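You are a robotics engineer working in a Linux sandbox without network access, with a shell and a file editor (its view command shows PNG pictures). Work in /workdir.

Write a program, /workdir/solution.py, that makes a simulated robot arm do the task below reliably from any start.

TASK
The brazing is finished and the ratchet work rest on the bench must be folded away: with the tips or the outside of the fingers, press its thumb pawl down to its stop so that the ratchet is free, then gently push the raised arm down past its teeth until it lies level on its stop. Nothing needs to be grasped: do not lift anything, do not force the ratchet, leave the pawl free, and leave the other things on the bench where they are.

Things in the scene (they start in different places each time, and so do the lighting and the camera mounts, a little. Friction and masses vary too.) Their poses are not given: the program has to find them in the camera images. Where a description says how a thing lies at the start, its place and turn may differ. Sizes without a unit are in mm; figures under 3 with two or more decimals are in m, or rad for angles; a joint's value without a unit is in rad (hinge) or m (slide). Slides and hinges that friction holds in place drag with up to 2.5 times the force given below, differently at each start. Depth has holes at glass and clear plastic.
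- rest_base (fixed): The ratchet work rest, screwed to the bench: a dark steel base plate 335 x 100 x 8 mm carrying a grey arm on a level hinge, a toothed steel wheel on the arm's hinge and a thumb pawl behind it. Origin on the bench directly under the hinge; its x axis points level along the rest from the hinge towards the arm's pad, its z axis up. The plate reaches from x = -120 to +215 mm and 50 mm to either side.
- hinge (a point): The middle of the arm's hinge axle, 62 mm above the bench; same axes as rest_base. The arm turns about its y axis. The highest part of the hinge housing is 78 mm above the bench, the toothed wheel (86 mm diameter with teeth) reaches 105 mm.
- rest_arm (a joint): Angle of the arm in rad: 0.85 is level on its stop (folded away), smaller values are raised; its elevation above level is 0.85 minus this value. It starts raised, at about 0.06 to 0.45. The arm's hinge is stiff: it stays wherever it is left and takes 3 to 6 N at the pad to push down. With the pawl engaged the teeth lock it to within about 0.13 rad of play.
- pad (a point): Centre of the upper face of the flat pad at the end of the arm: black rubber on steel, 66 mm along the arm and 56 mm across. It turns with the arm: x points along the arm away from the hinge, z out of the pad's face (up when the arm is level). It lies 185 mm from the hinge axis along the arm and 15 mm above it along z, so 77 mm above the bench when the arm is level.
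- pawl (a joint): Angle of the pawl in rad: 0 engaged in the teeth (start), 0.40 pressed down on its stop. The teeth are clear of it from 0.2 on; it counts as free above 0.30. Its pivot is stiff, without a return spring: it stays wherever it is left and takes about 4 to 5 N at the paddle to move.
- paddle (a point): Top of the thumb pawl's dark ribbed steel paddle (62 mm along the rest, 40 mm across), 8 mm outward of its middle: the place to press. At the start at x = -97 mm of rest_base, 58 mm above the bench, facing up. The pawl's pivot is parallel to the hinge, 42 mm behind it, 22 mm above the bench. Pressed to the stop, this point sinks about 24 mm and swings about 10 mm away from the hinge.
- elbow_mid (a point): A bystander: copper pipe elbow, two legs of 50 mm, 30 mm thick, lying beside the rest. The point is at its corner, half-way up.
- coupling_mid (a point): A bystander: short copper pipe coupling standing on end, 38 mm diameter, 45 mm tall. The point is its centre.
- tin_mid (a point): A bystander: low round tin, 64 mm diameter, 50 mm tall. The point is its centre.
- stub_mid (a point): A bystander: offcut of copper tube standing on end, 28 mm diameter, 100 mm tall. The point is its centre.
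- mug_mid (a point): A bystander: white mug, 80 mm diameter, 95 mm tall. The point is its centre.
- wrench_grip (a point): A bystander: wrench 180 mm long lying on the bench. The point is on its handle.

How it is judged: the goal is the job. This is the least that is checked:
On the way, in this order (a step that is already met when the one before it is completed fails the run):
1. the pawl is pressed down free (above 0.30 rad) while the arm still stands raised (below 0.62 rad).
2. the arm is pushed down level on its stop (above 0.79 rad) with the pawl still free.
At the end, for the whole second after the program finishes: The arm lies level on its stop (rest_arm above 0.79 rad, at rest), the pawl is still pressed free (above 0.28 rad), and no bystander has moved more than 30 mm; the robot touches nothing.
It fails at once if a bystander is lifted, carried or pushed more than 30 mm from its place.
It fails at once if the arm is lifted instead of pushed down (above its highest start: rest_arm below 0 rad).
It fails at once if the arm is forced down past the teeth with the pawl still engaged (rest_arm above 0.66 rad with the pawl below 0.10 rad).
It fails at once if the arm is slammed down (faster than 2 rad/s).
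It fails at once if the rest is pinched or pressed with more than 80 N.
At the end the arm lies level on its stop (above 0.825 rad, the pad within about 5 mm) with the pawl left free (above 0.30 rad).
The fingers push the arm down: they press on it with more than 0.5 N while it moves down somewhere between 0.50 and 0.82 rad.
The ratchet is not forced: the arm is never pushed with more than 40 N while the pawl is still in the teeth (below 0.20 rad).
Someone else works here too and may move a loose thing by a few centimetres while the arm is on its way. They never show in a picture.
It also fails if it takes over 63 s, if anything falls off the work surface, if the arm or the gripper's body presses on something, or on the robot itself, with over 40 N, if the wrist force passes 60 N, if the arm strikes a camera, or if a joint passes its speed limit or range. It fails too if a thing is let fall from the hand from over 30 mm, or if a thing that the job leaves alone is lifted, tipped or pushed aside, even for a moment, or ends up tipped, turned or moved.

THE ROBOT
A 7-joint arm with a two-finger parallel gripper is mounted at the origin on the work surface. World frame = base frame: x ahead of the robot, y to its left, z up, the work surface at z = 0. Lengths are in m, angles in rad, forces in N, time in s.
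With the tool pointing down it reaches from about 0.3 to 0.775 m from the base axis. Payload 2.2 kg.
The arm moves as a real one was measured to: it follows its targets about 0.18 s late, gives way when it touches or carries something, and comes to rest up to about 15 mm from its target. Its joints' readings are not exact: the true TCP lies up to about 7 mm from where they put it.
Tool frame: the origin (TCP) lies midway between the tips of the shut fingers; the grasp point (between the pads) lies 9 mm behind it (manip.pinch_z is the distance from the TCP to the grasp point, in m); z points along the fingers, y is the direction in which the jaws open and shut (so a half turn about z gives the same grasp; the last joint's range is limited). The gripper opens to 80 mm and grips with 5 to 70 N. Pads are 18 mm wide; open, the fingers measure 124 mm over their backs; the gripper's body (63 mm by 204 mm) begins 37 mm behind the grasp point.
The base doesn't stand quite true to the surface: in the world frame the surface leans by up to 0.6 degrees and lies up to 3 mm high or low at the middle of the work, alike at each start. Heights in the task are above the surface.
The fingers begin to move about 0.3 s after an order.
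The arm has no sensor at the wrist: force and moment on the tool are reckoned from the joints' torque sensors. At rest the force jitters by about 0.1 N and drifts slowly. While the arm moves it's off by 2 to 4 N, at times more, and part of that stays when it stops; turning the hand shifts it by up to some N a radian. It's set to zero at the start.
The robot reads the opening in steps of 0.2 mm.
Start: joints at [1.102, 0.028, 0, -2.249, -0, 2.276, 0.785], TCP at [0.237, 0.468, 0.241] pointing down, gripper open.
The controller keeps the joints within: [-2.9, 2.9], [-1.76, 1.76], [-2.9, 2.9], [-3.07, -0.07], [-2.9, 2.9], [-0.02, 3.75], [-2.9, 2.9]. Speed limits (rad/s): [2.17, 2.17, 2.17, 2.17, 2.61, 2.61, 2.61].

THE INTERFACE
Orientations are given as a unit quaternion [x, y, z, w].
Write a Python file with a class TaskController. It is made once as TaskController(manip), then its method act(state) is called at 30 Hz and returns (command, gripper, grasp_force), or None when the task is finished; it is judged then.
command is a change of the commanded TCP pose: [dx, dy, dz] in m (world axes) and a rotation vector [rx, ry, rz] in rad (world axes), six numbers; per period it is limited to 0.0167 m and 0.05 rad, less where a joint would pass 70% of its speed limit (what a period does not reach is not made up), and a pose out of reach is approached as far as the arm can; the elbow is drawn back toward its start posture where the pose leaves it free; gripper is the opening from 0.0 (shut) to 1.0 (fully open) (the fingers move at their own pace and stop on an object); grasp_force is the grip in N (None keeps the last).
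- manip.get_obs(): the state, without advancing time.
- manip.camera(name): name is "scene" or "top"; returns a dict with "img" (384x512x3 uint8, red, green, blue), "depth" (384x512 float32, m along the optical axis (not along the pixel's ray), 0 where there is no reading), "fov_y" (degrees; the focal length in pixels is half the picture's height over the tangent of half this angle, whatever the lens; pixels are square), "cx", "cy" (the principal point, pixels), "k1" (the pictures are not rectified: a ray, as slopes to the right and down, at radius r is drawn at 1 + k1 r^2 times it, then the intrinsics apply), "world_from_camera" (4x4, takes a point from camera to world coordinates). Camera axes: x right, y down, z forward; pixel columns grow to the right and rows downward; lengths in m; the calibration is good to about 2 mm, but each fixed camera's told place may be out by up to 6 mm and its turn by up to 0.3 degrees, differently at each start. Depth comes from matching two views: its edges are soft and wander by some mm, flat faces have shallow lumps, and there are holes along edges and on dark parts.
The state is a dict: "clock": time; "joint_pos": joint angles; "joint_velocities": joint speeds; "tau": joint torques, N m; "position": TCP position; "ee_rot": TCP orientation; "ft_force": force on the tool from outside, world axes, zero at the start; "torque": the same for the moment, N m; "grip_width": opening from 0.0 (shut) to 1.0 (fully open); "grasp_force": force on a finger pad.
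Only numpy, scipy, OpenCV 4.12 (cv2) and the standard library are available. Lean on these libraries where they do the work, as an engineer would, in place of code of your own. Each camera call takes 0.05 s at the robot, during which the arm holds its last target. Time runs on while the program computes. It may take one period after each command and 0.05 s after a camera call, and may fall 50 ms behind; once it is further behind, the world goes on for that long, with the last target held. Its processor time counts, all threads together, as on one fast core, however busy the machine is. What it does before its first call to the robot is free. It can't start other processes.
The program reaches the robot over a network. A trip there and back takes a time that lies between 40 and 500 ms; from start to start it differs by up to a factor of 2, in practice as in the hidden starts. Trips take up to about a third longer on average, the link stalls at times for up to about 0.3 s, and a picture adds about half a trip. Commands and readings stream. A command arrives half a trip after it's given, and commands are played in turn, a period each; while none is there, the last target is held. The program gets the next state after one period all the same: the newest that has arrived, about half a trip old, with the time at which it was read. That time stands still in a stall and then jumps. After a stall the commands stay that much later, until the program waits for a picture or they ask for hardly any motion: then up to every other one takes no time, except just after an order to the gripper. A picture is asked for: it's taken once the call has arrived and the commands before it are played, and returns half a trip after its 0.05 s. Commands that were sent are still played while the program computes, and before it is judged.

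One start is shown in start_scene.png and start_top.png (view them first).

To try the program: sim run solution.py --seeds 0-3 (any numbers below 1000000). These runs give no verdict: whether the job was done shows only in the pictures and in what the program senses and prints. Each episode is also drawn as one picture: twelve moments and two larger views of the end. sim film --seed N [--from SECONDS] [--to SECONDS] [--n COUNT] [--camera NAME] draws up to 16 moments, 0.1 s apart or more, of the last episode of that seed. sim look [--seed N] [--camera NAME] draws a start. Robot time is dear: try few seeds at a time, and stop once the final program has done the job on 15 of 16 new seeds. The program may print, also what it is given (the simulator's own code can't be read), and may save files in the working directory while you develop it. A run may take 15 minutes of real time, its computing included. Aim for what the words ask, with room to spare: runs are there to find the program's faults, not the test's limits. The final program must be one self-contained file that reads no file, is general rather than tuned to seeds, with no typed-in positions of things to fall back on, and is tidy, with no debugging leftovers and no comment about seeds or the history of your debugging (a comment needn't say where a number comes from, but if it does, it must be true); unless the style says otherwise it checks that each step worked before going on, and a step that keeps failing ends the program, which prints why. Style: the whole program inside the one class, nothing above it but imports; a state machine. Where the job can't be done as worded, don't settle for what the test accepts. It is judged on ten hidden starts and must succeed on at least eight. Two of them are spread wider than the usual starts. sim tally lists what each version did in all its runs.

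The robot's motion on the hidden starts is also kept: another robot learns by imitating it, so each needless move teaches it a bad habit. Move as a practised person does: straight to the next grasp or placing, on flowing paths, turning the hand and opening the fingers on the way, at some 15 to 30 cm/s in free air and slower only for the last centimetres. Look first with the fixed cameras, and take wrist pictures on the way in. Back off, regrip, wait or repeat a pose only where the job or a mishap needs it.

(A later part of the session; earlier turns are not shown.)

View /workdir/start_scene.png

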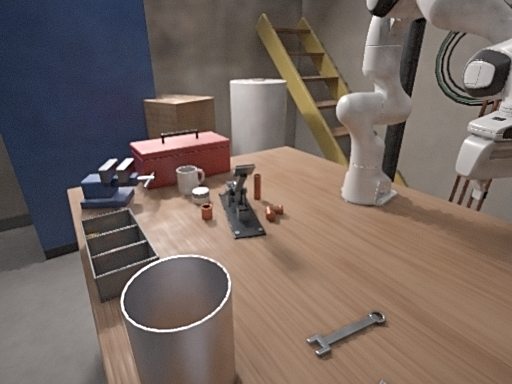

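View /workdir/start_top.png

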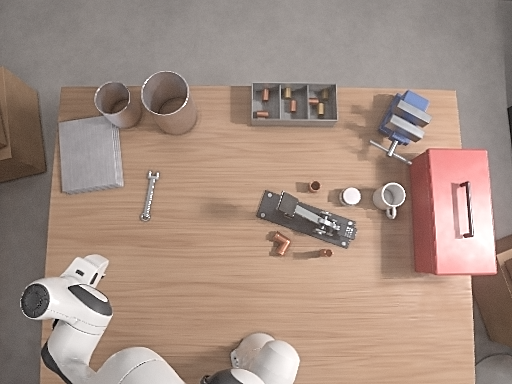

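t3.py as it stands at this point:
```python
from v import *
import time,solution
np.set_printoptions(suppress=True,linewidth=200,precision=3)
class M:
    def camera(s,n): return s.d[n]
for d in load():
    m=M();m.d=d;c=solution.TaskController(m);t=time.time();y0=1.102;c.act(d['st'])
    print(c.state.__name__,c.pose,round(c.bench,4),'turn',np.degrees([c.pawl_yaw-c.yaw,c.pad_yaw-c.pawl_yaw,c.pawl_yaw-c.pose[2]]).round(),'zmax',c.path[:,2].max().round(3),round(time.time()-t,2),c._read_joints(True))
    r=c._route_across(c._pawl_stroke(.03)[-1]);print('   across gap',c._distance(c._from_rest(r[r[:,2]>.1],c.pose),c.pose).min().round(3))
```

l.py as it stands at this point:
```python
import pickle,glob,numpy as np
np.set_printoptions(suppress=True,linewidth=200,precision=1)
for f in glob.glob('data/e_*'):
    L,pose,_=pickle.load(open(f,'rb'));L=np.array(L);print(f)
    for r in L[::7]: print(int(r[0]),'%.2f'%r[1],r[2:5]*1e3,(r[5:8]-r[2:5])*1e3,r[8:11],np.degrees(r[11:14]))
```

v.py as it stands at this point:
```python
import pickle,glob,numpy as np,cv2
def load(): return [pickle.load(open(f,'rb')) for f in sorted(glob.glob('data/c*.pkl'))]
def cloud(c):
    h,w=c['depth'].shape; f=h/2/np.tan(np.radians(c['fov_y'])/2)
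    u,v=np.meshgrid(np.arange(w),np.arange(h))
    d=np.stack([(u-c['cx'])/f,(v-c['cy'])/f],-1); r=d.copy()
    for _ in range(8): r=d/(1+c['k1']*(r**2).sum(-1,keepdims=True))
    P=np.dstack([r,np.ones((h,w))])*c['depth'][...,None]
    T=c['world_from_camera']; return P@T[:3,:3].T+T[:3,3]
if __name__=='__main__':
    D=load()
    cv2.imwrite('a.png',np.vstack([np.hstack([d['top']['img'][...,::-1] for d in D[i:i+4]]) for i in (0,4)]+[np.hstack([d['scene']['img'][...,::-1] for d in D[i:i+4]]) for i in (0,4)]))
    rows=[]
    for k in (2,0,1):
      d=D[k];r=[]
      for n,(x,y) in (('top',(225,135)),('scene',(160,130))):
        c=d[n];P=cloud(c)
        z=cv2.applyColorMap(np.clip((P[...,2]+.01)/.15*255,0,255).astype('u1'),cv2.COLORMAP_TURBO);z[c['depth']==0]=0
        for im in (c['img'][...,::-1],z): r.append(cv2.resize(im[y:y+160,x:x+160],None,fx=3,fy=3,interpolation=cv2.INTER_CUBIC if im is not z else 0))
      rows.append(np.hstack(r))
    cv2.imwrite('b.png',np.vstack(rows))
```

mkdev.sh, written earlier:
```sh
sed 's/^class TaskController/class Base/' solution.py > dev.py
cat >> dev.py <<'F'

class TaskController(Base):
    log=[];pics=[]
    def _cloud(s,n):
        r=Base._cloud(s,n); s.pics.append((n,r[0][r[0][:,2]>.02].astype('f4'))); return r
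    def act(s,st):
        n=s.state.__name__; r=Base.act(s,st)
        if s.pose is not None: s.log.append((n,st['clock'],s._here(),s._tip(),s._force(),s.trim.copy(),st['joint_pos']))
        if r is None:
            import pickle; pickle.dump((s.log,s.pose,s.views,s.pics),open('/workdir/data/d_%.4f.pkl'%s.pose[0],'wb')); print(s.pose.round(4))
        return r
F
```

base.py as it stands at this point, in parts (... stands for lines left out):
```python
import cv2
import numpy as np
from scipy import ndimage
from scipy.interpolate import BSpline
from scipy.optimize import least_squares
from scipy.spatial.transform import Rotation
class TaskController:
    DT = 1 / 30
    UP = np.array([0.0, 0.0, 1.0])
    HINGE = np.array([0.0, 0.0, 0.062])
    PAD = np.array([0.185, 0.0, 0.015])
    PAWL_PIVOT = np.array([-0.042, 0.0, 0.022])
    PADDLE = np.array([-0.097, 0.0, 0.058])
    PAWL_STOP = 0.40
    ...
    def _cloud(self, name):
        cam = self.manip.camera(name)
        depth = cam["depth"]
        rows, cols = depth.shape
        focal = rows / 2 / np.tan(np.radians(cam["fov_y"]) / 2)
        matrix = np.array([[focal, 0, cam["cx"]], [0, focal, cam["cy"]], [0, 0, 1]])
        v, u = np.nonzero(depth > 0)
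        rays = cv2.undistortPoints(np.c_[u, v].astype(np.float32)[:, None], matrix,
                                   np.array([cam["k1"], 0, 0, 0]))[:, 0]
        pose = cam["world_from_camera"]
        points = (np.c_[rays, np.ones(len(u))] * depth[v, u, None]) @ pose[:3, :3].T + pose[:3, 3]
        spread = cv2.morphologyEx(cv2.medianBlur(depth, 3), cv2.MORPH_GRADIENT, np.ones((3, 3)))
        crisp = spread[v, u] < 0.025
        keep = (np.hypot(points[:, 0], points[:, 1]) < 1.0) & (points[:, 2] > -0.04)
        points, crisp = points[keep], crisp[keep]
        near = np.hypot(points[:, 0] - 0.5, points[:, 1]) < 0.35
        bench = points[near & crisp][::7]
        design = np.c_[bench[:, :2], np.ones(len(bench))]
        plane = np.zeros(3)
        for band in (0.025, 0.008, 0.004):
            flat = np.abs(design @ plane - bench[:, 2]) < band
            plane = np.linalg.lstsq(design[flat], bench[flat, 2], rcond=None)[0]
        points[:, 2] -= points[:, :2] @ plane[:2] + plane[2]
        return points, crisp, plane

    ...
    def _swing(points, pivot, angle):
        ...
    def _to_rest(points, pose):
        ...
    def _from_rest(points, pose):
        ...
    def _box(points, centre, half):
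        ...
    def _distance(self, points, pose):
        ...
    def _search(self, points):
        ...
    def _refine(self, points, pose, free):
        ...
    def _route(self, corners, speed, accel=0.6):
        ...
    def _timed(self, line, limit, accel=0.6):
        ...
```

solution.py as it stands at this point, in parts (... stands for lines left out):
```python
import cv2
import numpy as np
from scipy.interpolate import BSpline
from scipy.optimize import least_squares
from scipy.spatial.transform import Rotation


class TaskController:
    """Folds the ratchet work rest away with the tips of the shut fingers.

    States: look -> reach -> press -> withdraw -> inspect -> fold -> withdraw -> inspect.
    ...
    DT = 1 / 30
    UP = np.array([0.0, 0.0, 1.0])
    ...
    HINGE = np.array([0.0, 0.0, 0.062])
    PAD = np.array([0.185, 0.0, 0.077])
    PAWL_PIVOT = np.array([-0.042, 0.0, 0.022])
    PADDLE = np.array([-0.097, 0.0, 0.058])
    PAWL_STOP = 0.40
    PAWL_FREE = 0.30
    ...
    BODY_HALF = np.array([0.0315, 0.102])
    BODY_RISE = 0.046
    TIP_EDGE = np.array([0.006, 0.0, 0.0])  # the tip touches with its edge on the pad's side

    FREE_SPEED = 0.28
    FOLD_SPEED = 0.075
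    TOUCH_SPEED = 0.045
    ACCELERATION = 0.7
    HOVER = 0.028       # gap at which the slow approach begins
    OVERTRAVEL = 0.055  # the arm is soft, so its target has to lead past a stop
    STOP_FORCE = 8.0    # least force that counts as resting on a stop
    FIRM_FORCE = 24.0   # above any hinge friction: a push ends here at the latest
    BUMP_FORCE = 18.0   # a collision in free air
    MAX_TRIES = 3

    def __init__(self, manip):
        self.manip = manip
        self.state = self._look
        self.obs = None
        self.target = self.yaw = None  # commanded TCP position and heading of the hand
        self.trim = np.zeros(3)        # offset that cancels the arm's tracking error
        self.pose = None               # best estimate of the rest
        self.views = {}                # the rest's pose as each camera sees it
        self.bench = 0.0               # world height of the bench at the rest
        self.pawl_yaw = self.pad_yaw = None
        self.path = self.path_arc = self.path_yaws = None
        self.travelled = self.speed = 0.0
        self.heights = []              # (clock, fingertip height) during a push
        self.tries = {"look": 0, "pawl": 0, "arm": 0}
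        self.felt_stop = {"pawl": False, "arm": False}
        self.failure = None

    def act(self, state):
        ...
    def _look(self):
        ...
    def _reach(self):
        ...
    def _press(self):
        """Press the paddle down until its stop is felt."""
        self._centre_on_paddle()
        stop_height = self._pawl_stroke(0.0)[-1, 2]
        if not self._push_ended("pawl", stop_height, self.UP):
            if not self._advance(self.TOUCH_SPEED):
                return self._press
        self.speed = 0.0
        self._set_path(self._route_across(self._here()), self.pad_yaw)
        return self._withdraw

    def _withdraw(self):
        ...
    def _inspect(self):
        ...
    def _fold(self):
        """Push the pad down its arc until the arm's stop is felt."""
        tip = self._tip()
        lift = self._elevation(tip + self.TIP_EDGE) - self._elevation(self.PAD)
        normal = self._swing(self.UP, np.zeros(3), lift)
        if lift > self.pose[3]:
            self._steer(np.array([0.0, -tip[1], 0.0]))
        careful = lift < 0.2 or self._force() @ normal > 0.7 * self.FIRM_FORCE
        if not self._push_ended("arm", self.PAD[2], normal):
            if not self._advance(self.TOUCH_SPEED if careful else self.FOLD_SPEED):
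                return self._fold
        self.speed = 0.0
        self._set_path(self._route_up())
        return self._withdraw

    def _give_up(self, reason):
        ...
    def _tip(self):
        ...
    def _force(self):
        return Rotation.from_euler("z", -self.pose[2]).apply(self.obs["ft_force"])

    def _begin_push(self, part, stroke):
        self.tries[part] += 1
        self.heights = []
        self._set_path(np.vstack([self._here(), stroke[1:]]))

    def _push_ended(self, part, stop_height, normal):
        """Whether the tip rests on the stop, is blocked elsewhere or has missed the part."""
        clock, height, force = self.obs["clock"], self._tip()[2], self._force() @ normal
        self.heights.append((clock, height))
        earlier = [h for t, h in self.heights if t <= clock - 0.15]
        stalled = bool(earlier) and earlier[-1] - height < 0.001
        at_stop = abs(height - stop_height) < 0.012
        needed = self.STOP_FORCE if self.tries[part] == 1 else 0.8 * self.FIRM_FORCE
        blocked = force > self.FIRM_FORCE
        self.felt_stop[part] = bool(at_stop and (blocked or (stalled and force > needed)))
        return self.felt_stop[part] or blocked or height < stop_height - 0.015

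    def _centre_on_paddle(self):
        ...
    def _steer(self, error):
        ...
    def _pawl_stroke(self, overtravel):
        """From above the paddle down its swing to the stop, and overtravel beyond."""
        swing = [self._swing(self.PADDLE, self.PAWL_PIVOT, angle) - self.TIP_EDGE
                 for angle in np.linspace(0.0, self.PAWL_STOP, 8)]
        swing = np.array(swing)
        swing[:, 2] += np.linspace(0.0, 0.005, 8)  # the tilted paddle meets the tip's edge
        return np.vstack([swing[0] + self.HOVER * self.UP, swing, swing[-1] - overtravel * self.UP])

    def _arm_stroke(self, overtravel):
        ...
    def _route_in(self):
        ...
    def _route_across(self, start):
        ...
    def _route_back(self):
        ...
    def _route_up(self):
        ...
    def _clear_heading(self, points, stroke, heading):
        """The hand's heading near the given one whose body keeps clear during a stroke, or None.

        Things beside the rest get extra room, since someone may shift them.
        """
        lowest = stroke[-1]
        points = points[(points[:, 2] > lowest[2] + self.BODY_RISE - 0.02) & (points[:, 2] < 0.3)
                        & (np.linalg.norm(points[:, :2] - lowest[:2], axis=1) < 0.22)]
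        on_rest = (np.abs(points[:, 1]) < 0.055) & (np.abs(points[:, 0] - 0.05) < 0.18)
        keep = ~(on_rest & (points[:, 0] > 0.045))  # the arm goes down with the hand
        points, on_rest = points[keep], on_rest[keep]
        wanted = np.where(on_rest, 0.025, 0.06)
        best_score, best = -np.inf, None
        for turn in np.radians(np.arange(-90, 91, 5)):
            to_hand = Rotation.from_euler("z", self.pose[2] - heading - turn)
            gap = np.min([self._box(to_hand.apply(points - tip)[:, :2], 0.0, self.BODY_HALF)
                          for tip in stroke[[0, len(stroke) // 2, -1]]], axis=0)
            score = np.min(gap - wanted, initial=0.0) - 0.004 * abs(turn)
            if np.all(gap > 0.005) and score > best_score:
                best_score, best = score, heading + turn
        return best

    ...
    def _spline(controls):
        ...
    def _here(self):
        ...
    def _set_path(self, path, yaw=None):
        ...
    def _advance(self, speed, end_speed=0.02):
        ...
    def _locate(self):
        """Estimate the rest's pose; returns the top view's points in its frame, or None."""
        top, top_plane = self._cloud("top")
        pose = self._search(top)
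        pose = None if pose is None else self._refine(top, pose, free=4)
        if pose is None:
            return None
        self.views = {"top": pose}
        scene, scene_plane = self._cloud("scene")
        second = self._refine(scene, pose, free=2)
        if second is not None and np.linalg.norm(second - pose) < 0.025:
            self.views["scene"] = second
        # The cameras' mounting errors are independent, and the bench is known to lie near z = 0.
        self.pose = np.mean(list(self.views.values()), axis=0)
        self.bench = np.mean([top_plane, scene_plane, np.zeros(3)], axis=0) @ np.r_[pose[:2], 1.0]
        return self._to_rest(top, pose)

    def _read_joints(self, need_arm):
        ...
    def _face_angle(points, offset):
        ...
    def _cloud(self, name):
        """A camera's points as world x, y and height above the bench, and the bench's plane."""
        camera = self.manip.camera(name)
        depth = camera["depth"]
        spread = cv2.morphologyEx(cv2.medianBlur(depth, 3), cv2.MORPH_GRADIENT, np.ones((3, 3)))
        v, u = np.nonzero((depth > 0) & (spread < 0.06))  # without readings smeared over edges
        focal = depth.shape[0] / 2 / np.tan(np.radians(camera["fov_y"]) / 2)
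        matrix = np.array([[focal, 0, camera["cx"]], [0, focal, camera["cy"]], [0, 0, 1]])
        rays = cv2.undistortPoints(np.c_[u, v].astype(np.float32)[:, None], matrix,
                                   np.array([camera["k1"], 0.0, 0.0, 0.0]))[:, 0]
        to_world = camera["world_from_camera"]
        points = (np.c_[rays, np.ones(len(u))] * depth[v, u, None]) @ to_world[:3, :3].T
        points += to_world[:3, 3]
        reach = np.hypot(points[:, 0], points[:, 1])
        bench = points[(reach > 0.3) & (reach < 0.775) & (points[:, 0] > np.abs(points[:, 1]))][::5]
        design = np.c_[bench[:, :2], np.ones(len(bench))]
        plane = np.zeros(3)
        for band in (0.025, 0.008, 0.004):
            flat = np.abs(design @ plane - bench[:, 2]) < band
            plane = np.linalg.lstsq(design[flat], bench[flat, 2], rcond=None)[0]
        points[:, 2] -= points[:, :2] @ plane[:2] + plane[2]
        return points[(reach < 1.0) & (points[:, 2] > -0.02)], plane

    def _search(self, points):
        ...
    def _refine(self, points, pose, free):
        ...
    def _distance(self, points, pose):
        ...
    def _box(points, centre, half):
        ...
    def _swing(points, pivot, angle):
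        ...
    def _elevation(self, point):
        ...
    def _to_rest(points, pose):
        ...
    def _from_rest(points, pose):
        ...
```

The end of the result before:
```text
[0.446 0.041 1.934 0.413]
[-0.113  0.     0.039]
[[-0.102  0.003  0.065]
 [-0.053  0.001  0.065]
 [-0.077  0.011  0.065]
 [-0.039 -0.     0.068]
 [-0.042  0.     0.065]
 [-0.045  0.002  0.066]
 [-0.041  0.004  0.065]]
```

```bash
cd /workdir; python - <<'E'
s=open('solution.py').read()
s=s.replace("keep = ~(on_rest & (points[:, 0] > 0.045))  # the arm goes down with the hand","keep = ~on_rest | (np.abs(points[:, 0]) < 0.045)  # paddle and arm go down with the hand")
open('solution.py','w').write(s)
E
python t3.py; sh mkdev.sh
cat > l.py <<'E'
import pickle,glob,numpy as np,sys,os
np.set_printoptions(suppress=True,linewidth=200,precision=1)
for f in sorted(glob.glob('data/d_*'),key=os.path.getmtime)[-int(sys.argv[1]):]:
    L=pickle.load(open(f,'rb'))[0];print(f)
    for i,r in enumerate(L):
        if (i%5==0 and r[3][2]<.26 and (r[0]!='_reach' or r[3][2]<.2)) or r[0]!=L[i-1][0]: print(r[0],'%.2f'%r[1],r[2]*1e3,r[3]*1e3,r[4],r[5][:2]*1e3)
E
sim run dev.py --seeds 0,1,5 || sim run dev.py --seeds 0-1; python l.py 3
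```

```text
_reach [ 0.485 -0.04   1.935  0.512] -0.0002 turn [75.  0. 27.] zmax 0.242 0.18 (np.float64(0.020244330744241257), np.float64(0.5142521378999749))
   across gap 0.031
_reach [0.446 0.041 1.934 0.413] -0.0011 turn [80.  0. 32.] zmax 0.243 0.16 (np.float64(0.01352826927692341), np.float64(0.4079331122971699))
   across gap 0.03
_reach [ 0.618 -0.087  1.086  0.518] 0.0008 turn [10.  0. 11.] zmax 0.241 0.16 (np.float64(0.014464813580305047), np.float64(0.5308274705234703))
   across gap 0.031
_reach [ 0.621 -0.051  1.28   0.735] -0.0019 turn [ 20. -15.  10.] zmax 0.244 0.14 (np.float64(-0.015373749772146672), np.float64(0.7373483180377184))
   across gap 0.032
_reach [ 0.622 -0.102  1.503  0.749] -0.0007 turn [ 35. -10.  12.] zmax 0.243 0.15 (np.float64(-0.010803025672794009), np.float64(0.7218599636009979))
   across gap 0.032
_reach [ 0.557 -0.065  1.179  0.765] 0.0007 turn [ 30. -25.  26.] zmax 0.241 0.15 (np.float64(-0.030191770674434293), np.float64(0.7762367577133505))
   across gap 0.032
_reach [0.485 0.059 1.715 0.468] 0.0012 turn [ 20.   0. -15.] zmax 0.241 0.16 (np.float64(-0.0007504464256161691), np.float64(0.48266049695226515))
   across gap 0.03
_reach [ 0.554 -0.068  1.381  0.511] -0.0 turn [25.  0.  9.] zmax 0.242 0.14 (np.float64(0.0049331091476202404), np.float64(0.5136190498730041))
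   across gap 0.031
seed 0: ran (11.98 s, 0.07 s of it while the program computed)
  peaks (forces smoothed over 0.04 s; joint_speed as a share of its limit): {'wrist_N': 27.13, 'joint_speed': 0.32}
  printed:
    Rest folded away. Pawl: 0.413 rad; arm above level: -0.027 rad; stops felt: {'pawl': True, 'arm': True}; tries: {'look': 1, 'pawl': 1, 'arm': 1}
    [ 0.6175 -0.087   1.0863  0.    ]
seed 1: ran (10.72 s, 0.06 s of it while the program computed)
  peaks (forces smoothed over 0.04 s; joint_speed as a share of its limit): {'wrist_N': 23.17, 'joint_speed': 0.61}
  printed:
    Rest folded away. Pawl: 0.422 rad; arm above level: -0.016 rad; stops felt: {'pawl': True, 'arm': True}; tries: {'look': 1, 'pawl': 1, 'arm': 1}
    [0.4464 0.0406 1.9338 0.    ]
seed 5: ran (12.46 s, 0.05 s of it while the program computed)
  peaks (forces smoothed over 0.04 s; joint_speed as a share of its limit): {'wrist_N': 27.14, 'joint_speed': 0.4}
  printed:
    Rest folded away. Pawl: 0.409 rad; arm above level: 0.004 rad; stops felt: {'pawl': True, 'arm': True}; tries: {'look': 1, 'pawl': 1, 'arm': 1}
    [ 0.5575 -0.0645  1.1795  0.0043]
seed 0 drawn, picture: /workdir/pics/film_13_0.png
seed 1 drawn, picture: /workdir/pics/film_13_1.png
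seed 5 drawn, picture: /workdir/pics/film_13_5.png
3 run
data/d_0.4464.pkl
_look 0.00 [474.5  43.4 243.2] [474.5  43.4 243.2] [0. 0. 0.] [0. 0.]
_reach 0.36 [473.7  43.4 243.1] [474.5  43.4 243.2] [ 0.2 -0.2  0. ] [0. 0.]
_reach 2.82 [-102.9    0.   105.5] [-68.7  10.5 187.6] [ 5.9 -5.   0.6] [0. 0.]
_reach 2.99 [-103.    0.   86.] [-92.8   8.2 151.2] [ 4.5 -5.   0.5] [0. 0.]
_press 3.02 [-103.     0.    84.5] [-94.8   7.9 142.7] [ 5.5 -6.7  2.7] [-0.4 -0.4]
_press 3.16 [-103.     0.    78.5] [-97.2   7.1 110.3] [ 4.3 -5.6 -0.8] [-1.7 -1.9]
_press 3.33 [-103.   -0.   71.] [-97.4   6.3  85. ] [ 7.6 -4.2  0.1] [-3.2 -3.6]
_press 3.48 [-103.    -0.    63.5] [-99.7   4.   77.2] [ 7.3 -5.9  0.7] [-4.2 -4.8]
_press 3.66 [-104.2    0.    56.4] [-102.3    1.9   73.3] [ 7.1 -5.2 -0.6] [-4.6 -5.4]
_press 3.82 [-108.4   -0.    50.2] [-103.3    1.    67.7] [ 9.2 -5.4 -1.8] [-4.6 -5.8]
_press 3.98 [-111.4    0.    43.3] [-105.1    0.3   60.8] [ 7.5 -1.5  4.9] [-4.5 -5.9]
_press 4.16 [-112.7    0.    36. ] [-107.9    0.4   56.5] [ 8.5 -3.4  3.2] [-4.5 -5.9]
_press 4.33 [-112.7    0.    28.5] [-110.6    0.4   51.5] [ 8.8 -2.1  4. ] [-4.5 -5.9]
_press 4.49 [-112.7    0.    21. ] [-113.3    0.3   45. ] [ 4.5 -3.2  3.8] [-4.5 -5.9]
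_withdraw 4.65 [-112.7   -0.    17.3] [-114.7   -0.1   40. ] [ 7.6  6.3 19.1] [-4.5 -5.9]
_withdraw 4.83 [-112.7    0.    32.8] [-114.9   -0.2   39.7] [10.1  4.1 23. ] [-4.5 -5.9]
_withdraw 4.98 [-111.9   -0.    67.8] [-115.    -0.3   39.9] [ 7.4  2.2 15.1] [-4.5 -5.9]
_withdraw 5.16 [-104.     0.   113.6] [-115.7   -1.9   42.2] [ 7.7 -4.6  1.3] [-4.5 -5.9]
_withdraw 5.31 [-75.1   0.  149.2] [-115.5   -6.8   58.8] [ 7.7 -5.6 -1.8] [-4.5 -5.9]
_withdraw 5.48 [-32.9  -0.  169. ] [-110.   -14.9  104.7] [ 6.1 -4.9 -0.8] [-4.5 -5.9]
_withdraw 5.65 [ 12.   -0.  181.5] [-84.1 -21.  147.8] [ 5.7 -5.1 -1.4] [-4.5 -5.9]
_withdraw 5.82 [ 58.   0. 189.] [-38.1 -21.8 170.2] [ 6.1 -5.  -0.2] [-4.5 -5.9]
_withdraw 5.98 [104.3   0.  190.2] [ 11.7 -20.7 180.1] [ 5.9 -2.1 -0.4] [-4.5 -5.9]
_withdraw 6.16 [135.6  -0.  181.4] [ 61.9 -19.2 186.1] [ 6.5 -3.8 -0.6] [-4.5 -5.9]
_inspect 6.33 [142.3  -0.  173.7] [106.4 -16.8 186.6] [ 7.8 -5.   0.3] [-4.5 -5.9]
_fold 6.55 [143.5   0.  172. ] [137.7 -10.1 179.6] [ 8.2 -7.2 -0.2] [-4.5 -5.4]
_fold 6.68 [149.2  -0.  163.8] [138.6  -8.5 177.3] [ 7.2 -6.3  0.8] [-4.5 -3.6]
_fold 6.85 [155.7  -0.  153.1] [138.7  -7.9 175.2] [ 7.9 -6.4  0.6] [-4.5 -1.6]
_fold 7.03 [161.5   0.  142. ] [142.5  -6.  166.5] [ 4.8 -6.2  1. ] [-4.5  0.1]
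_fold 7.19 [166.5   0.  130.6] [149.2  -4.  155.3] [ 3.7 -4.7  3. ] [-4.5  1.3]
_fold 7.36 [170.7   0.  118.8] [153.4  -4.2 147.3] [ 3.8 -3.6  5.3] [-4.5  2.2]
_fold 7.53 [174.1   0.  106.8] [157.7  -4.2 138.1] [ 5.4 -3.7  5.8] [-4.5  2.2]
_fold 7.69 [176.7   0.   94.6] [162.2  -4.3 126.9] [ 5.9 -6.4  4.4] [-4.5  2.2]
_fold 7.85 [178.5  -0.   82.2] [166.   -4.3 115.2] [ 6.2 -6.1  4.7] [-4.5  2.2]
_fold 8.03 [179.    0.   73.7] [169.3  -4.3 102.4] [ 4.8 -7.2  4.6] [-4.5  2.2]
_fold 8.19 [179.    0.   66.2] [171.4  -4.3  90.9] [ 6.2 -9.1  4.7] [-4.5  2.2]
_fold 8.36 [179.    0.   58.7] [172.5  -4.3  82.6] [ 4.6 -6.8  5. ] [-4.5  2.2]
_fold 8.53 [179.    0.   51.2] [172.7  -4.5  81.1] [ 5.9  1.2 17.5] [-4.5  2.2]
_withdraw 8.59 [179.   0.  52.] [172.7  -4.5  81.1] [ 5.9  1.2 18.3] [-4.5  2.2]
_withdraw 8.69 [179.   0.  59.] [172.7  -4.4  81. ] [ 5.9  1.7 20.8] [-4.5  2.2]
_withdraw 8.86 [179.    0.   86.2] [172.7  -4.4  81. ] [ 5.9  2.1 22. ] [-4.5  2.2]
_withdraw 9.03 [179.    0.  121.5] [172.7  -4.4  81.5] [ 6.3 -5.8  1.9] [-4.5  2.2]
_withdraw 9.18 [179.    0.  136.1] [172.6  -1.5  86.5] [ 5.8 -5.2 -1.6] [-4.5  2.2]
_inspect 9.22 [179.    0.  136.1] [172.5  -1.2  92.3] [ 7.6 -5.8 -1.8] [-4.5  2.2]
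data/d_0.5575.pkl
_look 0.00 [370.8 499.3 241.3] [370.8 499.3 241.3] [0. 0. 0.] [0. 0.]
_reach 0.49 [370.3 498.8 241.3] [370.8 499.3 241.3] [-0.1 -0.1  0.1] [0. 0.]
_reach 3.29 [-102.7    0.3  114.4] [-80.   36.6 190.2] [-2.8  0.3  2.5] [0. 0.]
_reach 3.45 [-103.     0.    88.7] [-99.1  16.4 160.2] [-3.5 -0.7  0.5] [0. 0.]
_press 3.56 [-103.     0.    84.5] [-103.4   10.8  131.8] [-2.1 -1.   0. ] [ 0.  -1.1]
_press 3.62 [-103.     0.    81.5] [-103.8    9.7  114.9] [-2.6 -0.9  0.4] [ 0.1 -2.1]
_press 3.79 [-103.    0.   74.] [-103.     8.7   86.3] [-3.2 -2.3  0.2] [ 0.2 -4.4]
_press 3.96 [-103.     0.    66.5] [-102.3    5.4   78.8] [-3.   1.   1.9] [ 0.1 -6.2]
_press 4.12 [-103.    0.   59.] [-102.1    2.4   76.6] [-2.8 -0.4  1.6] [-0.1 -7. ]
_press 4.29 [-106.8    0.    52.8] [-102.1    0.9   71. ] [-3.4 -0.3  0.5] [-0.4 -7.4]
_press 4.46 [-110.3    0.    46.1] [-102.4    0.3   63. ] [ 0.3 -0.4  2.8] [-0.6 -7.5]
_press 4.62 [-112.6    0.    39. ] [-105.1    0.1   57.2] [-1.3 -0.3  6. ] [-0.6 -7.5]
_press 4.79 [-112.7    0.    31.5] [-106.9    0.1   54.2] [-1.7 -0.5  4.8] [-0.6 -7.5]
_press 4.96 [-112.7    0.    24. ] [-109.5    0.2   48.9] [-1.6  2.3  5.8] [-0.6 -7.5]
_press 5.12 [-112.7    0.    16.5] [-112.2    0.3   41.8] [-2.   1.1  5.2] [-0.6 -7.5]
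_press 5.29 [-112.7    0.     9. ] [-113.4   -0.3   37.3] [-2.5  8.2 16.7] [-0.6 -7.5]
_withdraw 5.42 [-112.7    0.     6.8] [-113.4   -0.1   37.1] [-3.3  7.6 20.9] [-0.6 -7.5]
_withdraw 5.46 [-112.7    0.     8.3] [-113.4   -0.2   37. ] [-3.8  7.5 21.6] [-0.6 -7.5]
_withdraw 5.62 [-112.7    0.    27.8] [-113.4   -0.3   36.8] [-5.2  8.8 23.9] [-0.6 -7.5]
_withdraw 5.78 [-112.    -0.    66.7] [-113.5   -0.5   37.2] [-4.5  7.1 17. ] [-0.6 -7.5]
_withdraw 5.96 [-106.6    0.   112.9] [-113.6   -2.1   39.6] [-0.8 -0.8 -0.2] [-0.6 -7.5]
_withdraw 6.12 [-86.4  -0.  154.5] [-110.7   -8.3   59.9] [-1.4 -0.3 -2.9] [-0.6 -7.5]
_withdraw 6.29 [-50.7   0.  184.4] [-103.8  -13.9  106. ] [-3.2 -2.3 -0.5] [-0.6 -7.5]
_withdraw 6.46 [ -9.6   0.  206.4] [-81.8 -13.8 154.4] [-1.7 -1.7  0.6] [-0.6 -7.5]
_withdraw 6.62 [ 34.3   0.  221.9] [-45.4 -10.2 187.4] [-2.8 -1.8  0.4] [-0.6 -7.5]
_withdraw 6.78 [ 74.9  -0.  226.2] [ -4.6  -7.2 206.5] [-2.3 -1.4 -2.1] [-0.6 -7.5]
_withdraw 6.95 [ 93.9  -0.  218.7] [ 39.1  -3.5 222. ] [ 1.2 -2.1  0.5] [-0.6 -7.5]
_inspect 7.03 [ 94.6   0.  218. ] [ 57.6  -1.7 227.4] [-1.9 -1.   0.2] [-0.6 -7.5]
_fold 7.25 [ 96.5   0.  216.7] [ 92.3   0.8 225. ] [-1.7 -0.5  0.8] [-0.6 -7.6]
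_fold 7.32 [100.6  -0.  213.9] [ 94.5   0.3 221.5] [-1.5  0.3  0.2] [-0.6 -7.6]
_fold 7.48 [110.6  -0.  206.4] [ 95.4  -1.6 216.5] [-0.5 -0.8  0.5] [-0.6 -7.4]
_fold 7.65 [120.    0.  198.2] [100.3  -1.8 212.7] [-1.8 -1.7 -0.2] [-0.6 -6.9]
_fold 7.82 [128.9   0.  189.4] [109.5  -0.5 206. ] [-1.1 -0.6 -1.6] [-0.6 -6.7]
_fold 7.98 [137.2  -0.  180.1] [116.4  -0.6 199.9] [-3.2 -0.5  3.7] [-0.6 -6.6]
_fold 8.15 [144.8   0.  170.2] [122.6  -0.7 193.9] [-2.5 -0.1  5.6] [-0.6 -6.6]
_fold 8.31 [151.8  -0.  159.8] [130.2  -1.  185.7] [-3.  -0.8  4.2] [-0.6 -6.6]
_fold 8.48 [158.   -0.  148.9] [138.7  -1.2 175.1] [-2.3 -1.8  4.3] [-0.6 -6.6]
_fold 8.64 [163.5  -0.  137.7] [145.7  -1.5 165.2] [-2.8 -2.1  5. ] [-0.6 -6.6]
_fold 8.82 [168.2   0.  126.1] [152.5  -1.7 154. ] [-3.5  0.5  6.2] [-0.6 -6.6]
_fold 8.98 [172.1  -0.  114.2] [158.2  -1.9 142.9] [-2.7 -2.   5. ] [-0.6 -6.6]
_fold 9.15 [175.2   0.  102.1] [163.2  -2.  131.5] [-0.1 -1.5  7.6] [-0.6 -6.6]
_fold 9.28 [177.5  -0.   89.9] [166.6  -2.1 122.2] [-1.7 -1.1  6.6] [-0.6 -6.6]
_fold 9.47 [178.8   0.   79.4] [170.6  -2.3 108.8] [-1.3 -0.9  4.7] [-0.6 -6.6]
_fold 9.65 [179.  -0.  72.] [172.3  -2.3 101.2] [ 0.5 -1.6  5.9] [-0.6 -6.6]
_fold 9.82 [179.   -0.   64.5] [173.8  -2.4  93.3] [ 1.  -0.4  4.4] [-0.6 -6.6]
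_fold 9.98 [179.  -0.  57.] [175.   -2.4  84.9] [-0.5 -2.1  3.5] [-0.6 -6.6]
_fold 10.15 [179.   -0.   49.5] [175.6  -2.6  80.6] [-3.5  3.8 12. ] [-0.6 -6.6]
_withdraw 10.28 [179.   -0.   47.2] [175.6  -2.6  80.5] [-3.7  3.8 12.6] [-0.6 -6.6]
_withdraw 10.32 [179.   -0.   48.8] [175.5  -2.6  80.5] [-3.8  3.8 13.3] [-0.6 -6.6]
_withdraw 10.48 [179.   -0.   68.2] [175.5  -2.5  80.3] [-3.7  4.7 17.1] [-0.6 -6.6]
_withdraw 10.65 [179.   -0.  105.4] [175.5  -2.6  80.4] [-3.5  4.4 15. ] [-0.6 -6.6]
_withdraw 10.82 [179.   -0.  131.5] [175.8  -2.9  81.3] [ 0.1 -2.  -0.1] [-0.6 -6.6]
_inspect 10.91 [179.   -0.  135.6] [176.9  -4.8  85.2] [-2.6 -0.6 -1.3] [-0.6 -6.6]
data/d_0.6175.pkl
_look 0.00 [314.6 595.2 241.2] [314.6 595.2 241.2] [0. 0. 0.] [0. 0.]
_reach 0.39 [314.2 594.6 241.1] [314.6 595.2 241.2] [-0.4 -0.2  0.3] [0. 0.]
_reach 3.36 [-102.9    0.2  107.8] [-87.2  40.7 189.9] [-3.   3.   0.6] [0. 0.]
_reach 3.52 [-103.     0.    86.3] [-103.1   17.5  157.5] [0.  1.8 0.5] [0. 0.]
_press 3.59 [-103.    -0.    84.5] [-105.6   13.   139.7] [ 0.5  1.2 -1. ] [ 0.1 -0.7]
_press 3.70 [-103.   -0.   80.] [-106.4   10.2  111.4] [-0.2  1.7 -1.6] [ 0.6 -2.3]
_press 3.87 [-103.    -0.    72.5] [-104.8    9.    84.4] [-1.2  3.4 -1.6] [ 1.3 -4.6]
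_press 4.03 [-103.    0.   65.] [-102.7    5.7   78.1] [0.7 4.1 0.1] [ 1.4 -6.4]
_press 4.19 [-103.3   -0.    57.6] [-101.7    2.8   75.8] [ 0.5  3.4 -0.4] [ 1.1 -7.4]
_press 4.37 [-107.6    0.    51.5] [-101.2    1.1   69.4] [-1.9  3.1 -2.3] [ 0.7 -7.8]
_press 4.53 [-110.9    0.    44.7] [-101.9    0.4   61.3] [-0.8  1.7  1.3] [ 0.4 -7.9]
_press 4.69 [-112.7   -0.    37.5] [-103.3    0.1   58.4] [0.8 7.7 7.8] [ 0.4 -7.9]
_press 4.87 [-112.7   -0.    30. ] [-104.1    0.1   57.1] [0.1 7.2 7.2] [ 0.4 -7.9]
_press 5.03 [-112.7   -0.    22.5] [-106.2    0.1   53.1] [-0.5  7.   7. ] [ 0.4 -7.9]
_press 5.20 [-112.7   -0.    15. ] [-109.7    0.2   44.8] [-2.2  5.7  7.6] [ 0.4 -7.9]
_press 5.37 [-112.7   -0.     7.5] [-111.9    0.1   36.5] [-0.7  5.5  7.3] [ 0.4 -7.9]
_press 5.53 [-112.7   -0.     0. ] [-112.    -0.2   35.3] [-3.2 10.8 19.8] [ 0.4 -7.9]
_withdraw 5.60 [-112.7    0.     0.8] [-112.    -0.2   35.2] [-2.8 11.8 21.4] [ 0.4 -7.9]
_withdraw 5.70 [-112.7   -0.     7.8] [-112.1   -0.2   35.1] [-3.3 12.4 23.2] [ 0.4 -7.9]
_withdraw 5.86 [-112.6    0.    35. ] [-112.1   -0.3   35.1] [-1.9 12.2 22.2] [ 0.4 -7.9]
_withdraw 6.03 [-110.7   -0.    79.3] [-112.2   -0.5   35.7] [-1.3 10.7 10.6] [ 0.4 -7.9]
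_withdraw 6.20 [-99.7   0.  124.4] [-111.9   -4.1   41.1] [-0.4  0.9 -2.9] [ 0.4 -7.9]
_withdraw 6.36 [-68.2  -0.  157.9] [-108.4  -10.2   69.4] [-1.8  1.5 -1.9] [ 0.4 -7.9]
_withdraw 6.52 [-26.2   0.  178.2] [-97.6 -13.7 116.1] [-1.5  1.6 -1.6] [ 0.4 -7.9]
_withdraw 6.70 [ 18.3  -0.  192.3] [-63.6 -11.2 161.6] [-0.2  1.4 -0.5] [ 0.4 -7.9]
_withdraw 6.87 [ 64.1   0.  201. ] [-18.8  -6.4 182.6] [ 0.3  4.9 -0.7] [ 0.4 -7.9]
_withdraw 7.03 [107.   0. 201.] [ 26.2  -0.9 196.8] [-1.6  1.5 -1.8] [ 0.4 -7.9]
_withdraw 7.20 [128.2   0.  190.8] [ 70.    1.8 206.7] [ 1.4  2.7 -0.5] [ 0.4 -7.9]
_inspect 7.30 [129.8   0.  188.6] [ 94.8   2.6 207.8] [-2.9  0.8 -0.6] [ 0.4 -7.9]
_fold 7.53 [131.1   0.  187.1] [127.9   2.1 194.5] [1.7 1.7 0.4] [ 0.4 -8. ]
_fold 7.56 [132.8   0.  185.3] [129.3   1.6 192.2] [1.7 3.  0.4] [ 0.4 -8.1]
_fold 7.72 [140.7  -0.  175.7] [130.8  -1.5 186.5] [ 0.8  2.3 -1.8] [ 0.4 -8. ]
_fold 7.90 [148.1   0.  165.5] [132.5  -3.3 184.4] [0.4 1.7 0.6] [ 0.4 -7.3]
_fold 8.05 [154.7   0.  154.9] [137.2  -2.3 177.6] [0.8 1.5 0.5] [ 0.4 -6.6]
_fold 8.22 [160.6   0.  143.9] [144.2  -0.8 167.2] [-3.4  4.3  4.5] [ 0.4 -6.4]
_fold 8.40 [165.7  -0.  132.5] [148.8  -0.8 160.2] [-3.1  4.7  4.1] [ 0.4 -6.3]
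_fold 8.55 [170.    0.  120.8] [153.5  -0.8 152.2] [-1.3  3.7  4. ] [ 0.4 -6.3]
_fold 8.73 [173.6  -0.  108.8] [159.7  -0.9 139.8] [-1.   1.8  3.5] [ 0.4 -6.3]
_fold 8.90 [176.3  -0.   96.6] [164.7  -0.9 127.9] [-2.2  2.8  3.2] [ 0.4 -6.3]
_fold 9.07 [178.3  -0.   84.3] [168.7  -1.  115.9] [-3.9  3.2  4.4] [ 0.4 -6.3]
_fold 9.22 [179.   -0.   75.8] [171.7  -1.  104.5] [-2.2  3.9  5.6] [ 0.4 -6.3]
_fold 9.40 [179.   -0.   68.3] [174.1  -1.1  92.3] [-1.3  3.3  2.5] [ 0.4 -6.3]
_fold 9.55 [179.   -0.   60.8] [175.1  -1.1  84.3] [-1.1  3.2  3.4] [ 0.4 -6.3]
_fold 9.73 [179.   -0.   53.3] [175.6  -1.3  81. ] [-5.9  8.  10.3] [ 0.4 -6.3]
_withdraw 9.83 [179.    0.   52.6] [175.6  -1.2  81. ] [-6.   8.  11.6] [ 0.4 -6.3]
_withdraw 9.89 [179.    0.   56.5] [175.6  -1.2  80.9] [-6.4  8.4 13.1] [ 0.4 -6.3]
_withdraw 10.06 [179.    0.   79.8] [175.5  -1.2  80.8] [-6.6  8.6 15.5] [ 0.4 -6.3]
_withdraw 10.23 [179.    0.  116.3] [175.6  -1.3  81.2] [-6.   7.   7.4] [ 0.4 -6.3]
_withdraw 10.39 [179.    0.  135.6] [177.4  -3.9  85.9] [-0.2  3.8 -3.6] [ 0.4 -6.3]
_inspect 10.47 [179.   0. 136.] [178.7  -5.9  94.4] [ 1.3  2.  -3.1] [ 0.4 -6.3]
```

```bash
cd /workdir; cat > t5.py <<'E'
from v import *
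import solution
class M:
    def camera(s,n): return s.d[n]
T=[]
for d in load():
    m=M();m.d=d;c=solution.TaskController(m);c.act(d['st']);im=np.zeros((400,500,3),'u1')
    px=lambda p:np.c_[250+p[:,0]*1000,200-p[:,1]*1000].astype(int)
    for n,col in(('scene',(0,120,255)),('top',(0,255,0))):
        p=c._to_rest(c._cloud(n)[0],c.views[n]);p=p[(p[:,2]>.065)&(p[:,2]<.3)]
        for q in px(p): cv2.circle(im,tuple(map(int,q)),1,col,-1)
    for st,y in((c._pawl_stroke(0),c.pawl_yaw),(c._arm_stroke(0),c.pad_yaw)):
        b=solution.Rotation.from_euler('z',y-c.pose[2]).apply(np.array([[1,1,0],[1,-1,0],[-1,-1,0],[-1,1,0]])*[.0315,.102,0])+st[-1]
        cv2.polylines(im,[px(b)],True,(255,255,255))
    T.append(im)
cv2.imwrite('a.png',np.vstack([np.hstack(T[i:i+4]) for i in range(0,len(T),4)]))
E
python t5.py
```

View /workdir/a.png

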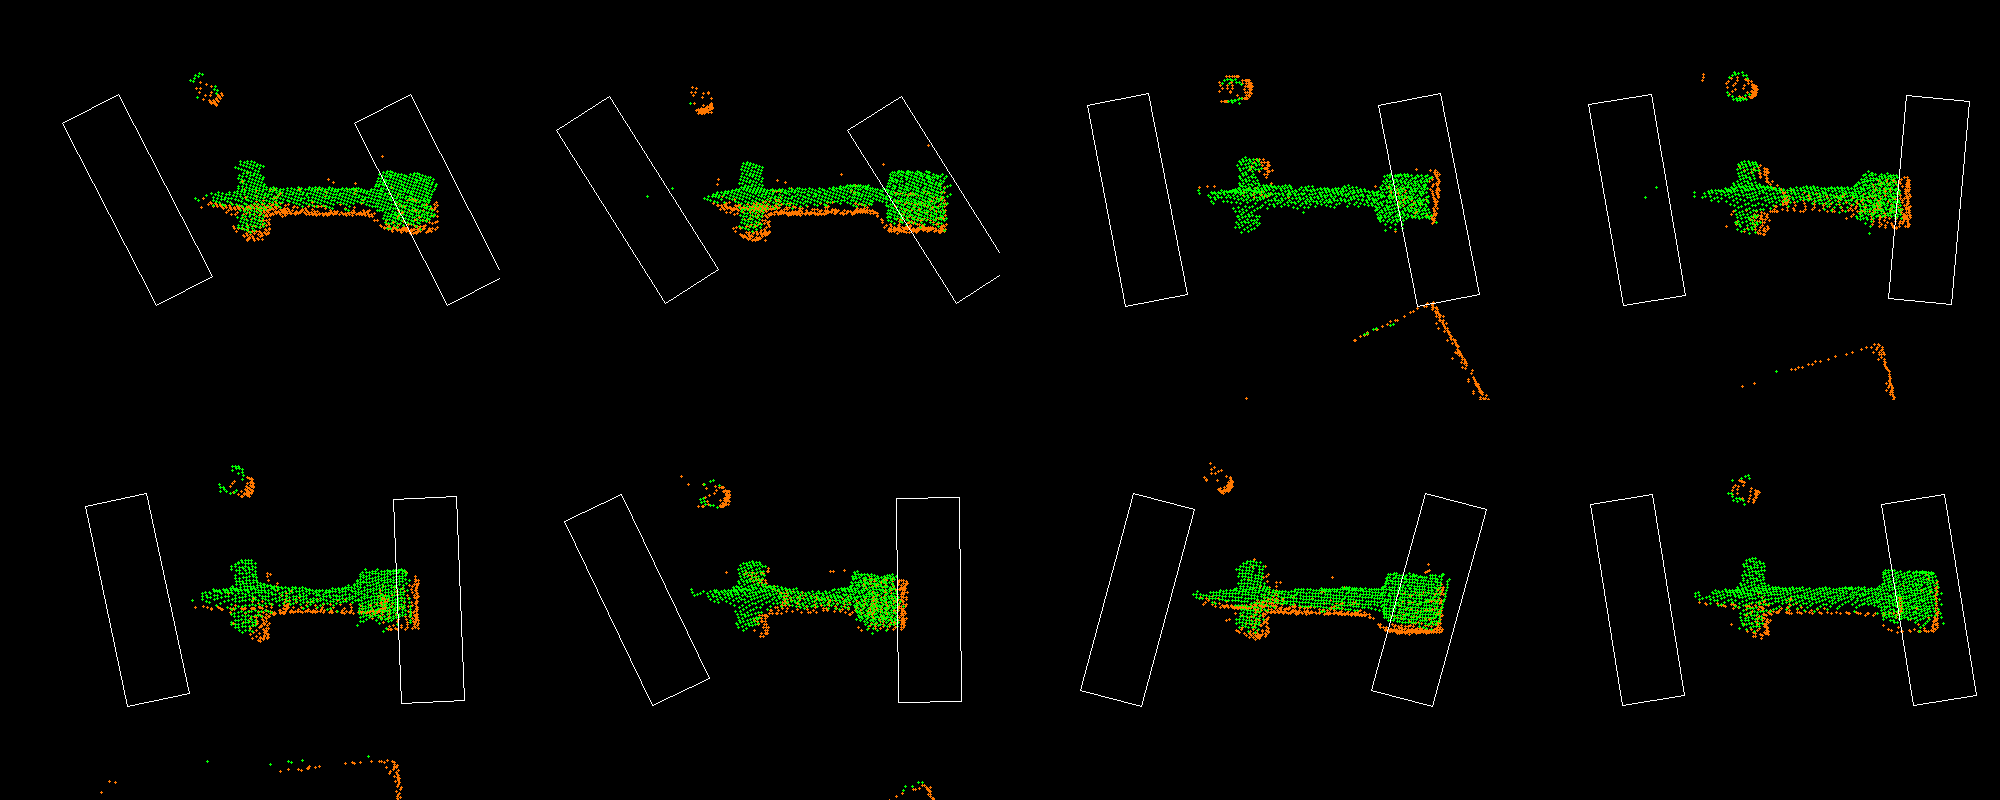

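```bash
cd /workdir; python - <<'E'
s=open('solution.py').read()
def R(a,b,n=1):
    global s
    assert s.count(a)==n,(a,s.count(a)); s=s.replace(a,b)
R("from scipy.spatial.transform","from scipy.spatial import KDTree\nfrom scipy.spatial.transform")
R('''        lowest = stroke[-1]
        points = points[(points[:, 2] > lowest[2] + self.BODY_RISE - 0.02) & (points[:, 2] < 0.3)
                        & (np.linalg.norm(points[:, :2] - lowest[:2], axis=1) < 0.22)]
        on_rest = (np.abs(points[:, 1]) < 0.055) & (np.abs(points[:, 0] - 0.05) < 0.18)
        keep = ~on_rest | (np.abs(points[:, 0]) < 0.045)  # paddle and arm go down with the hand
        points, on_rest = points[keep], on_rest[keep]
        wanted = np.where(on_rest, 0.025, 0.06)
''','''        on_rest = (np.abs(points[:, 1]) < 0.06) & (np.abs(points[:, 0] - 0.05) < 0.18)
        stays = ~on_rest | (np.abs(points[:, 0]) < 0.045)  # paddle and arm go down with the hand
        offsets = points[stays] - stroke[[0, len(stroke) // 2, -1], None]
        in_reach = ((offsets[..., 2] > self.BODY_RISE - 0.02)
                    & (np.linalg.norm(offsets[..., :2], axis=2) < 0.2))
        wanted = np.broadcast_to(np.where(on_rest[stays], 0.02, 0.06), in_reach.shape)[in_reach]
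        offsets = offsets[in_reach]
''')
R('''            gap = np.min([self._box(to_hand.apply(points - tip)[:, :2], 0.0, self.BODY_HALF)
                          for tip in stroke[[0, len(stroke) // 2, -1]]], axis=0)
''','''            gap = self._box((offsets @ to_hand.T)[:, :2], 0.0, self.BODY_HALF)
''')
R('''self.pose[2] - heading - turn)''','''self.pose[2] - heading - turn).as_matrix()''')
R('''returns the top view's points in its frame, or None."""
        top, top_plane = self._cloud("top")
''','''returns the tall points around it in its frame, or None."""
        top, top_edges, top_plane = self._cloud("top")
''')
R('scene, scene_plane = self','scene, _, scene_plane = self')
R('''        return self._to_rest(top, pose)
''','''        # From above, a thin tube shows only as edge readings.
        points = np.vstack([self._to_rest(np.vstack([top, top_edges]), pose),
                            self._to_rest(scene, self.views.get("scene", pose))])
        points = points[(points[:, 2] > 0.06) & (points[:, 2] < 0.3)
                        & (np.linalg.norm(points[:, :2], axis=1) < 0.4)]
        return points[KDTree(points).query(points, k=4)[0][:, -1] < 0.01]  # without strays
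''')
R('''        """A camera's points as world x, y and height above the bench, and the bench's plane."""''','''        """A camera's points on faces, its points smeared over edges, and the bench's plane.

        Points are world x and y with the height above the bench.
        """''')
R('''        v, u = np.nonzero((depth > 0) & (spread < 0.06))  # without readings smeared over edges
''','''        v, u = np.nonzero(depth > 0)
''')
R('''        return points[(reach < 1.0) & (points[:, 2] > -0.02)], plane''','''        near, smeared = (reach < 1.0) & (points[:, 2] > -0.02), spread[v, u] > 0.06
        return points[near & ~smeared], points[near & smeared], plane''')
R("        self.speed = 0.0\n","        self.speed = self.UNLOAD_SPEED\n",2)
R("    ACCELERATION = 0.7\n","    UNLOAD_SPEED = 0.15  # takes the target's lead back after a push\n    ACCELERATION = 0.7\n")
R("BUMP_FORCE = 18.0","BUMP_FORCE = 25.0")
R('''self._push_ended("pawl", stop_height, self.UP)''','''self._push_ended("pawl", self.UP, stop_height, tolerance=0.009)''')
R('''self._push_ended("arm", self.PAD[2], normal)''','''self._push_ended("arm", normal, self.PAD[2], tolerance=0.018)''')
R("def _push_ended(self, part, stop_height, normal):","def _push_ended(self, part, normal, stop_height, tolerance):")
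R("        at_stop = abs(height - stop_height) < 0.012\n","        missed = height < stop_height - 0.02\n        at_stop = height < stop_height + tolerance and not missed\n")
R("or blocked or height < stop_height - 0.015","or blocked or missed")
R('''        swing = [self._swing(self.PADDLE, self.PAWL_PIVOT, angle) - self.TIP_EDGE
                 for angle in np.linspace(0.0, self.PAWL_STOP, 8)]
        swing = np.array(swing)
''','''        swing = np.array([self._swing(self.PADDLE, self.PAWL_PIVOT, angle) - self.TIP_EDGE
                          for angle in np.linspace(0.0, self.PAWL_STOP, 8)])
''')
open('solution.py','w').write(s)
E
python t3.py; sh mkdev.sh; sim run dev.py --seeds 6,10,11,12,13,14
cat > s.py <<'E'
import pickle,glob,numpy as np,sys,os
from scipy.spatial import KDTree
np.set_printoptions(suppress=True,linewidth=200,precision=1)
for f in sorted(glob.glob('data/d_*'),key=os.path.getmtime)[-int(sys.argv[1]):]:
    L,pose,views,pics=pickle.load(open(f,'rb'));print(f)
    for i,r in enumerate(L):
        if r[0]=='_withdraw' and L[i-1][0]!=r[0]: print('  ',L[i-1][0],'%.2f'%r[1],r[2]*1e3,r[3]*1e3,r[4],r[5][:2]*1e3)
    print('   free F',max(np.linalg.norm(r[4]) for r in L if r[0]=='_reach').round(1),'q7',min(r[6][6] for r in L).round(2))
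    a,b=pics[0][1],[p for n,p in pics if n=='top'][-1]
    b=b[(b[:,2]>.03)&(b[:,2]<.1)&(np.linalg.norm(b[:,:2]-pose[:2],axis=1)<.5)];d=KDTree(a[:,:2]).query(b[:,:2])[0];m=b[d>.008];print('   new pts',len(m),(np.median(m,0)*1e3) if len(m) else '')
E
python s.py 6
```

```text
_reach [ 0.485 -0.04   1.935  0.511] -0.0001 turn [75.  0. 27.] zmax 0.242 0.19 (np.float64(0.021137313191834872), np.float64(0.5132967890715414))
   across gap 0.031
_reach [0.446 0.041 1.934 0.413] -0.0011 turn [75.  0. 27.] zmax 0.243 0.18 (np.float64(0.013673420945525816), np.float64(0.40731229838367167))
   across gap 0.03
_reach [ 0.618 -0.087  1.086  0.519] 0.0008 turn [10.  0. 11.] zmax 0.241 0.17 (np.float64(0.013784320848401421), np.float64(0.5315620928354736))
   across gap 0.031
_reach [ 0.621 -0.051  1.282  0.736] -0.0018 turn [15.  0.  5.] zmax 0.244 0.15 (np.float64(-0.013738032424957636), np.float64(0.7391479371674337))
   across gap 0.032
_reach [ 0.622 -0.102  1.5    0.749] -0.0006 turn [30.  0.  7.] zmax 0.243 0.15 (np.float64(-0.007352792419686283), np.float64(0.7221683277551665))
   across gap 0.032
_reach [ 0.557 -0.065  1.18   0.766] 0.0007 turn [30.  0. 26.] zmax 0.241 0.14 (np.float64(-0.02949043905092341), np.float64(0.7763553669697705))
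   across gap 0.032
_reach [0.485 0.059 1.715 0.468] 0.0012 turn [50.  0. 15.] zmax 0.241 0.16 (np.float64(-0.002970751222360013), np.float64(0.48229508836217544))
   across gap 0.03
_reach [ 0.554 -0.068  1.381  0.51 ] -0.0 turn [20.  0.  4.] zmax 0.242 0.17 (np.float64(0.005432433805768078), np.float64(0.5133736136009257))
   across gap 0.031
seed 6: ran (11.37 s, 0.08 s of it while the program computed)
  peaks (forces smoothed over 0.04 s; joint_speed as a share of its limit): {'wrist_N': 38.47, 'joint_speed': 0.45}
  printed:
    Rest folded away. Pawl: 0.425 rad; arm above level: 0.003 rad; stops felt: {'pawl': True, 'arm': True}; tries: {'look': 1, 'pawl': 1, 'arm': 1}
    [0.4853 0.0595 1.7154 0.0028]
seed 10: ran (12.03 s, 0.06 s of it while the program computed)
  peaks (forces smoothed over 0.04 s; joint_speed as a share of its limit): {'wrist_N': 36.54, 'joint_speed': 0.42}
  printed:
    Rest folded away. Pawl: 0.366 rad; arm above level: -0.026 rad; stops felt: {'pawl': True, 'arm': True}; tries: {'look': 1, 'pawl': 1, 'arm': 1}
    [ 0.5    -0.1626  1.0752  0.    ]
seed 11: ran (12.13 s, 0.05 s of it while the program computed)
  peaks (forces smoothed over 0.04 s; joint_speed as a share of its limit): {'wrist_N': 30.99, 'joint_speed': 0.4}
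  printed:
    Rest folded away. Pawl: 0.408 rad; arm above level: -0.007 rad; stops felt: {'pawl': True, 'arm': True}; tries: {'look': 1, 'pawl': 1, 'arm': 1}
    [ 0.5003 -0.1365  1.2014  0.    ]
seed 12: ran (11.69 s, 0.07 s of it while the program computed)
  peaks (forces smoothed over 0.04 s; joint_speed as a share of its limit): {'wrist_N': 30.42, 'joint_speed': 0.42}
  printed:
    Rest folded away. Pawl: 0.402 rad; arm above level: 0.011 rad; stops felt: {'pawl': True, 'arm': True}; tries: {'look': 1, 'pawl': 1, 'arm': 1}
    [ 0.4618 -0.0555  1.3587  0.011 ]
seed 13: ran (11.97 s)
  peaks (forces smoothed over 0.04 s; joint_speed as a share of its limit): {'wrist_N': 22.13, 'joint_speed': 0.4}
  printed:
    Rest folded away. Pawl: 0.411 rad; arm above level: -0.008 rad; stops felt: {'pawl': True, 'arm': True}; tries: {'look': 1, 'pawl': 1, 'arm': 1}
    [ 0.6005 -0.0925  1.4123  0.    ]
seed 14: ran (12.31 s, 0.06 s of it while the program computed)
  peaks (forces smoothed over 0.04 s; joint_speed as a share of its limit): {'wrist_N': 23.41, 'joint_speed': 0.42}
  printed:
    Rest folded away. Pawl: 0.382 rad; arm above level: -0.014 rad; stops felt: {'pawl': True, 'arm': True}; tries: {'look': 1, 'pawl': 1, 'arm': 1}
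    [ 0.6235 -0.1444  1.4887  0.    ]
seed 6 drawn, picture: /workdir/pics/film_19_6.png
seed 10 drawn, picture: /workdir/pics/film_19_10.png
seed 11 drawn, picture: /workdir/pics/film_19_11.png
seed 12 drawn, picture: /workdir/pics/film_19_12.png
seed 13 drawn, picture: /workdir/pics/film_19_13.png
seed 14 drawn, picture: /workdir/pics/film_19_14.png
6 run
data/d_0.4853.pkl
   _press 5.28 [-112.7   -0.    -3.2] [-114.3   -0.1   33.8] [ 1.3 16.8 25.8] [-3.  -8.4]
   _fold 9.33 [179.   -0.   61.8] [175.4  -4.2  79.6] [-5.1 11.6 13.7] [-3.  -4.4]
   free F 6.2 q7 -1.34
   new pts 12 [170.2 -75.7  38.4]
data/d_0.4618.pkl
   _press 5.08 [-112.7   -0.    16.3] [-115.    -0.2   38.5] [-0.4 13.4 18.9] [-3.5 -7.6]
   _fold 9.61 [179.   -0.   57.3] [171.9  -0.4  82.3] [-6.8  9.3 14.7] [-3.5 -5.9]
   free F 5.4 q7 -1.49
   new pts 12 [497.1  29.9  35.8]
data/d_0.5000.pkl
   _press 5.72 [-112.7   -0.     2.8] [-113.8   -0.5   37.8] [-3.4 12.7 23.8] [-2.3 -8.2]
   _fold 10.02 [179.    0.   57.8] [173.3  -1.1  81.6] [-6.3 10.2 15.4] [-2.3 -6.8]
   free F 4.1 q7 -1.57
   new pts 27 [862.3 -75.6  37.4]
data/d_0.5003.pkl
   _press 5.60 [-112.7    0.     5.8] [-113.2   -1.1   35.2] [-1.7 11.  21.8] [-2.7 -8.1]
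   _fold 10.16 [179.   -0.   63.8] [175.6  -1.3  80.8] [-2.4  7.  17.4] [-2.7 -6.7]
   free F 5.9 q7 -1.32
   new pts 15 [ 381.  -127.3   37.7]
data/d_0.6005.pkl
   _press 5.39 [-112.7   -0.    13.3] [-112.8   -1.3   38.5] [ 1.  6. 16.] [-2.5 -7.7]
   _fold 9.99 [179.   -0.   56.6] [175.2  -2.4  80.5] [-2.8  2.  15.8] [-2.5 -4.4]
   free F 5.8 q7 -1.47
   new pts 16 [ 513.  -132.5   45.1]
data/d_0.6235.pkl
   _press 5.78 [-112.7   -0.    11.8] [-112.8   -2.1   41.5] [ 2.5  5.3 13.6] [-4.2 -8.4]
   _fold 10.28 [179.   -0.   60.6] [172.8  -1.5  81.7] [-1.   1.4  8.3] [-4.2  6.9]
   free F 4.8 q7 -1.61
   new pts 8 [ 711.7 -110.2   42. ]
```

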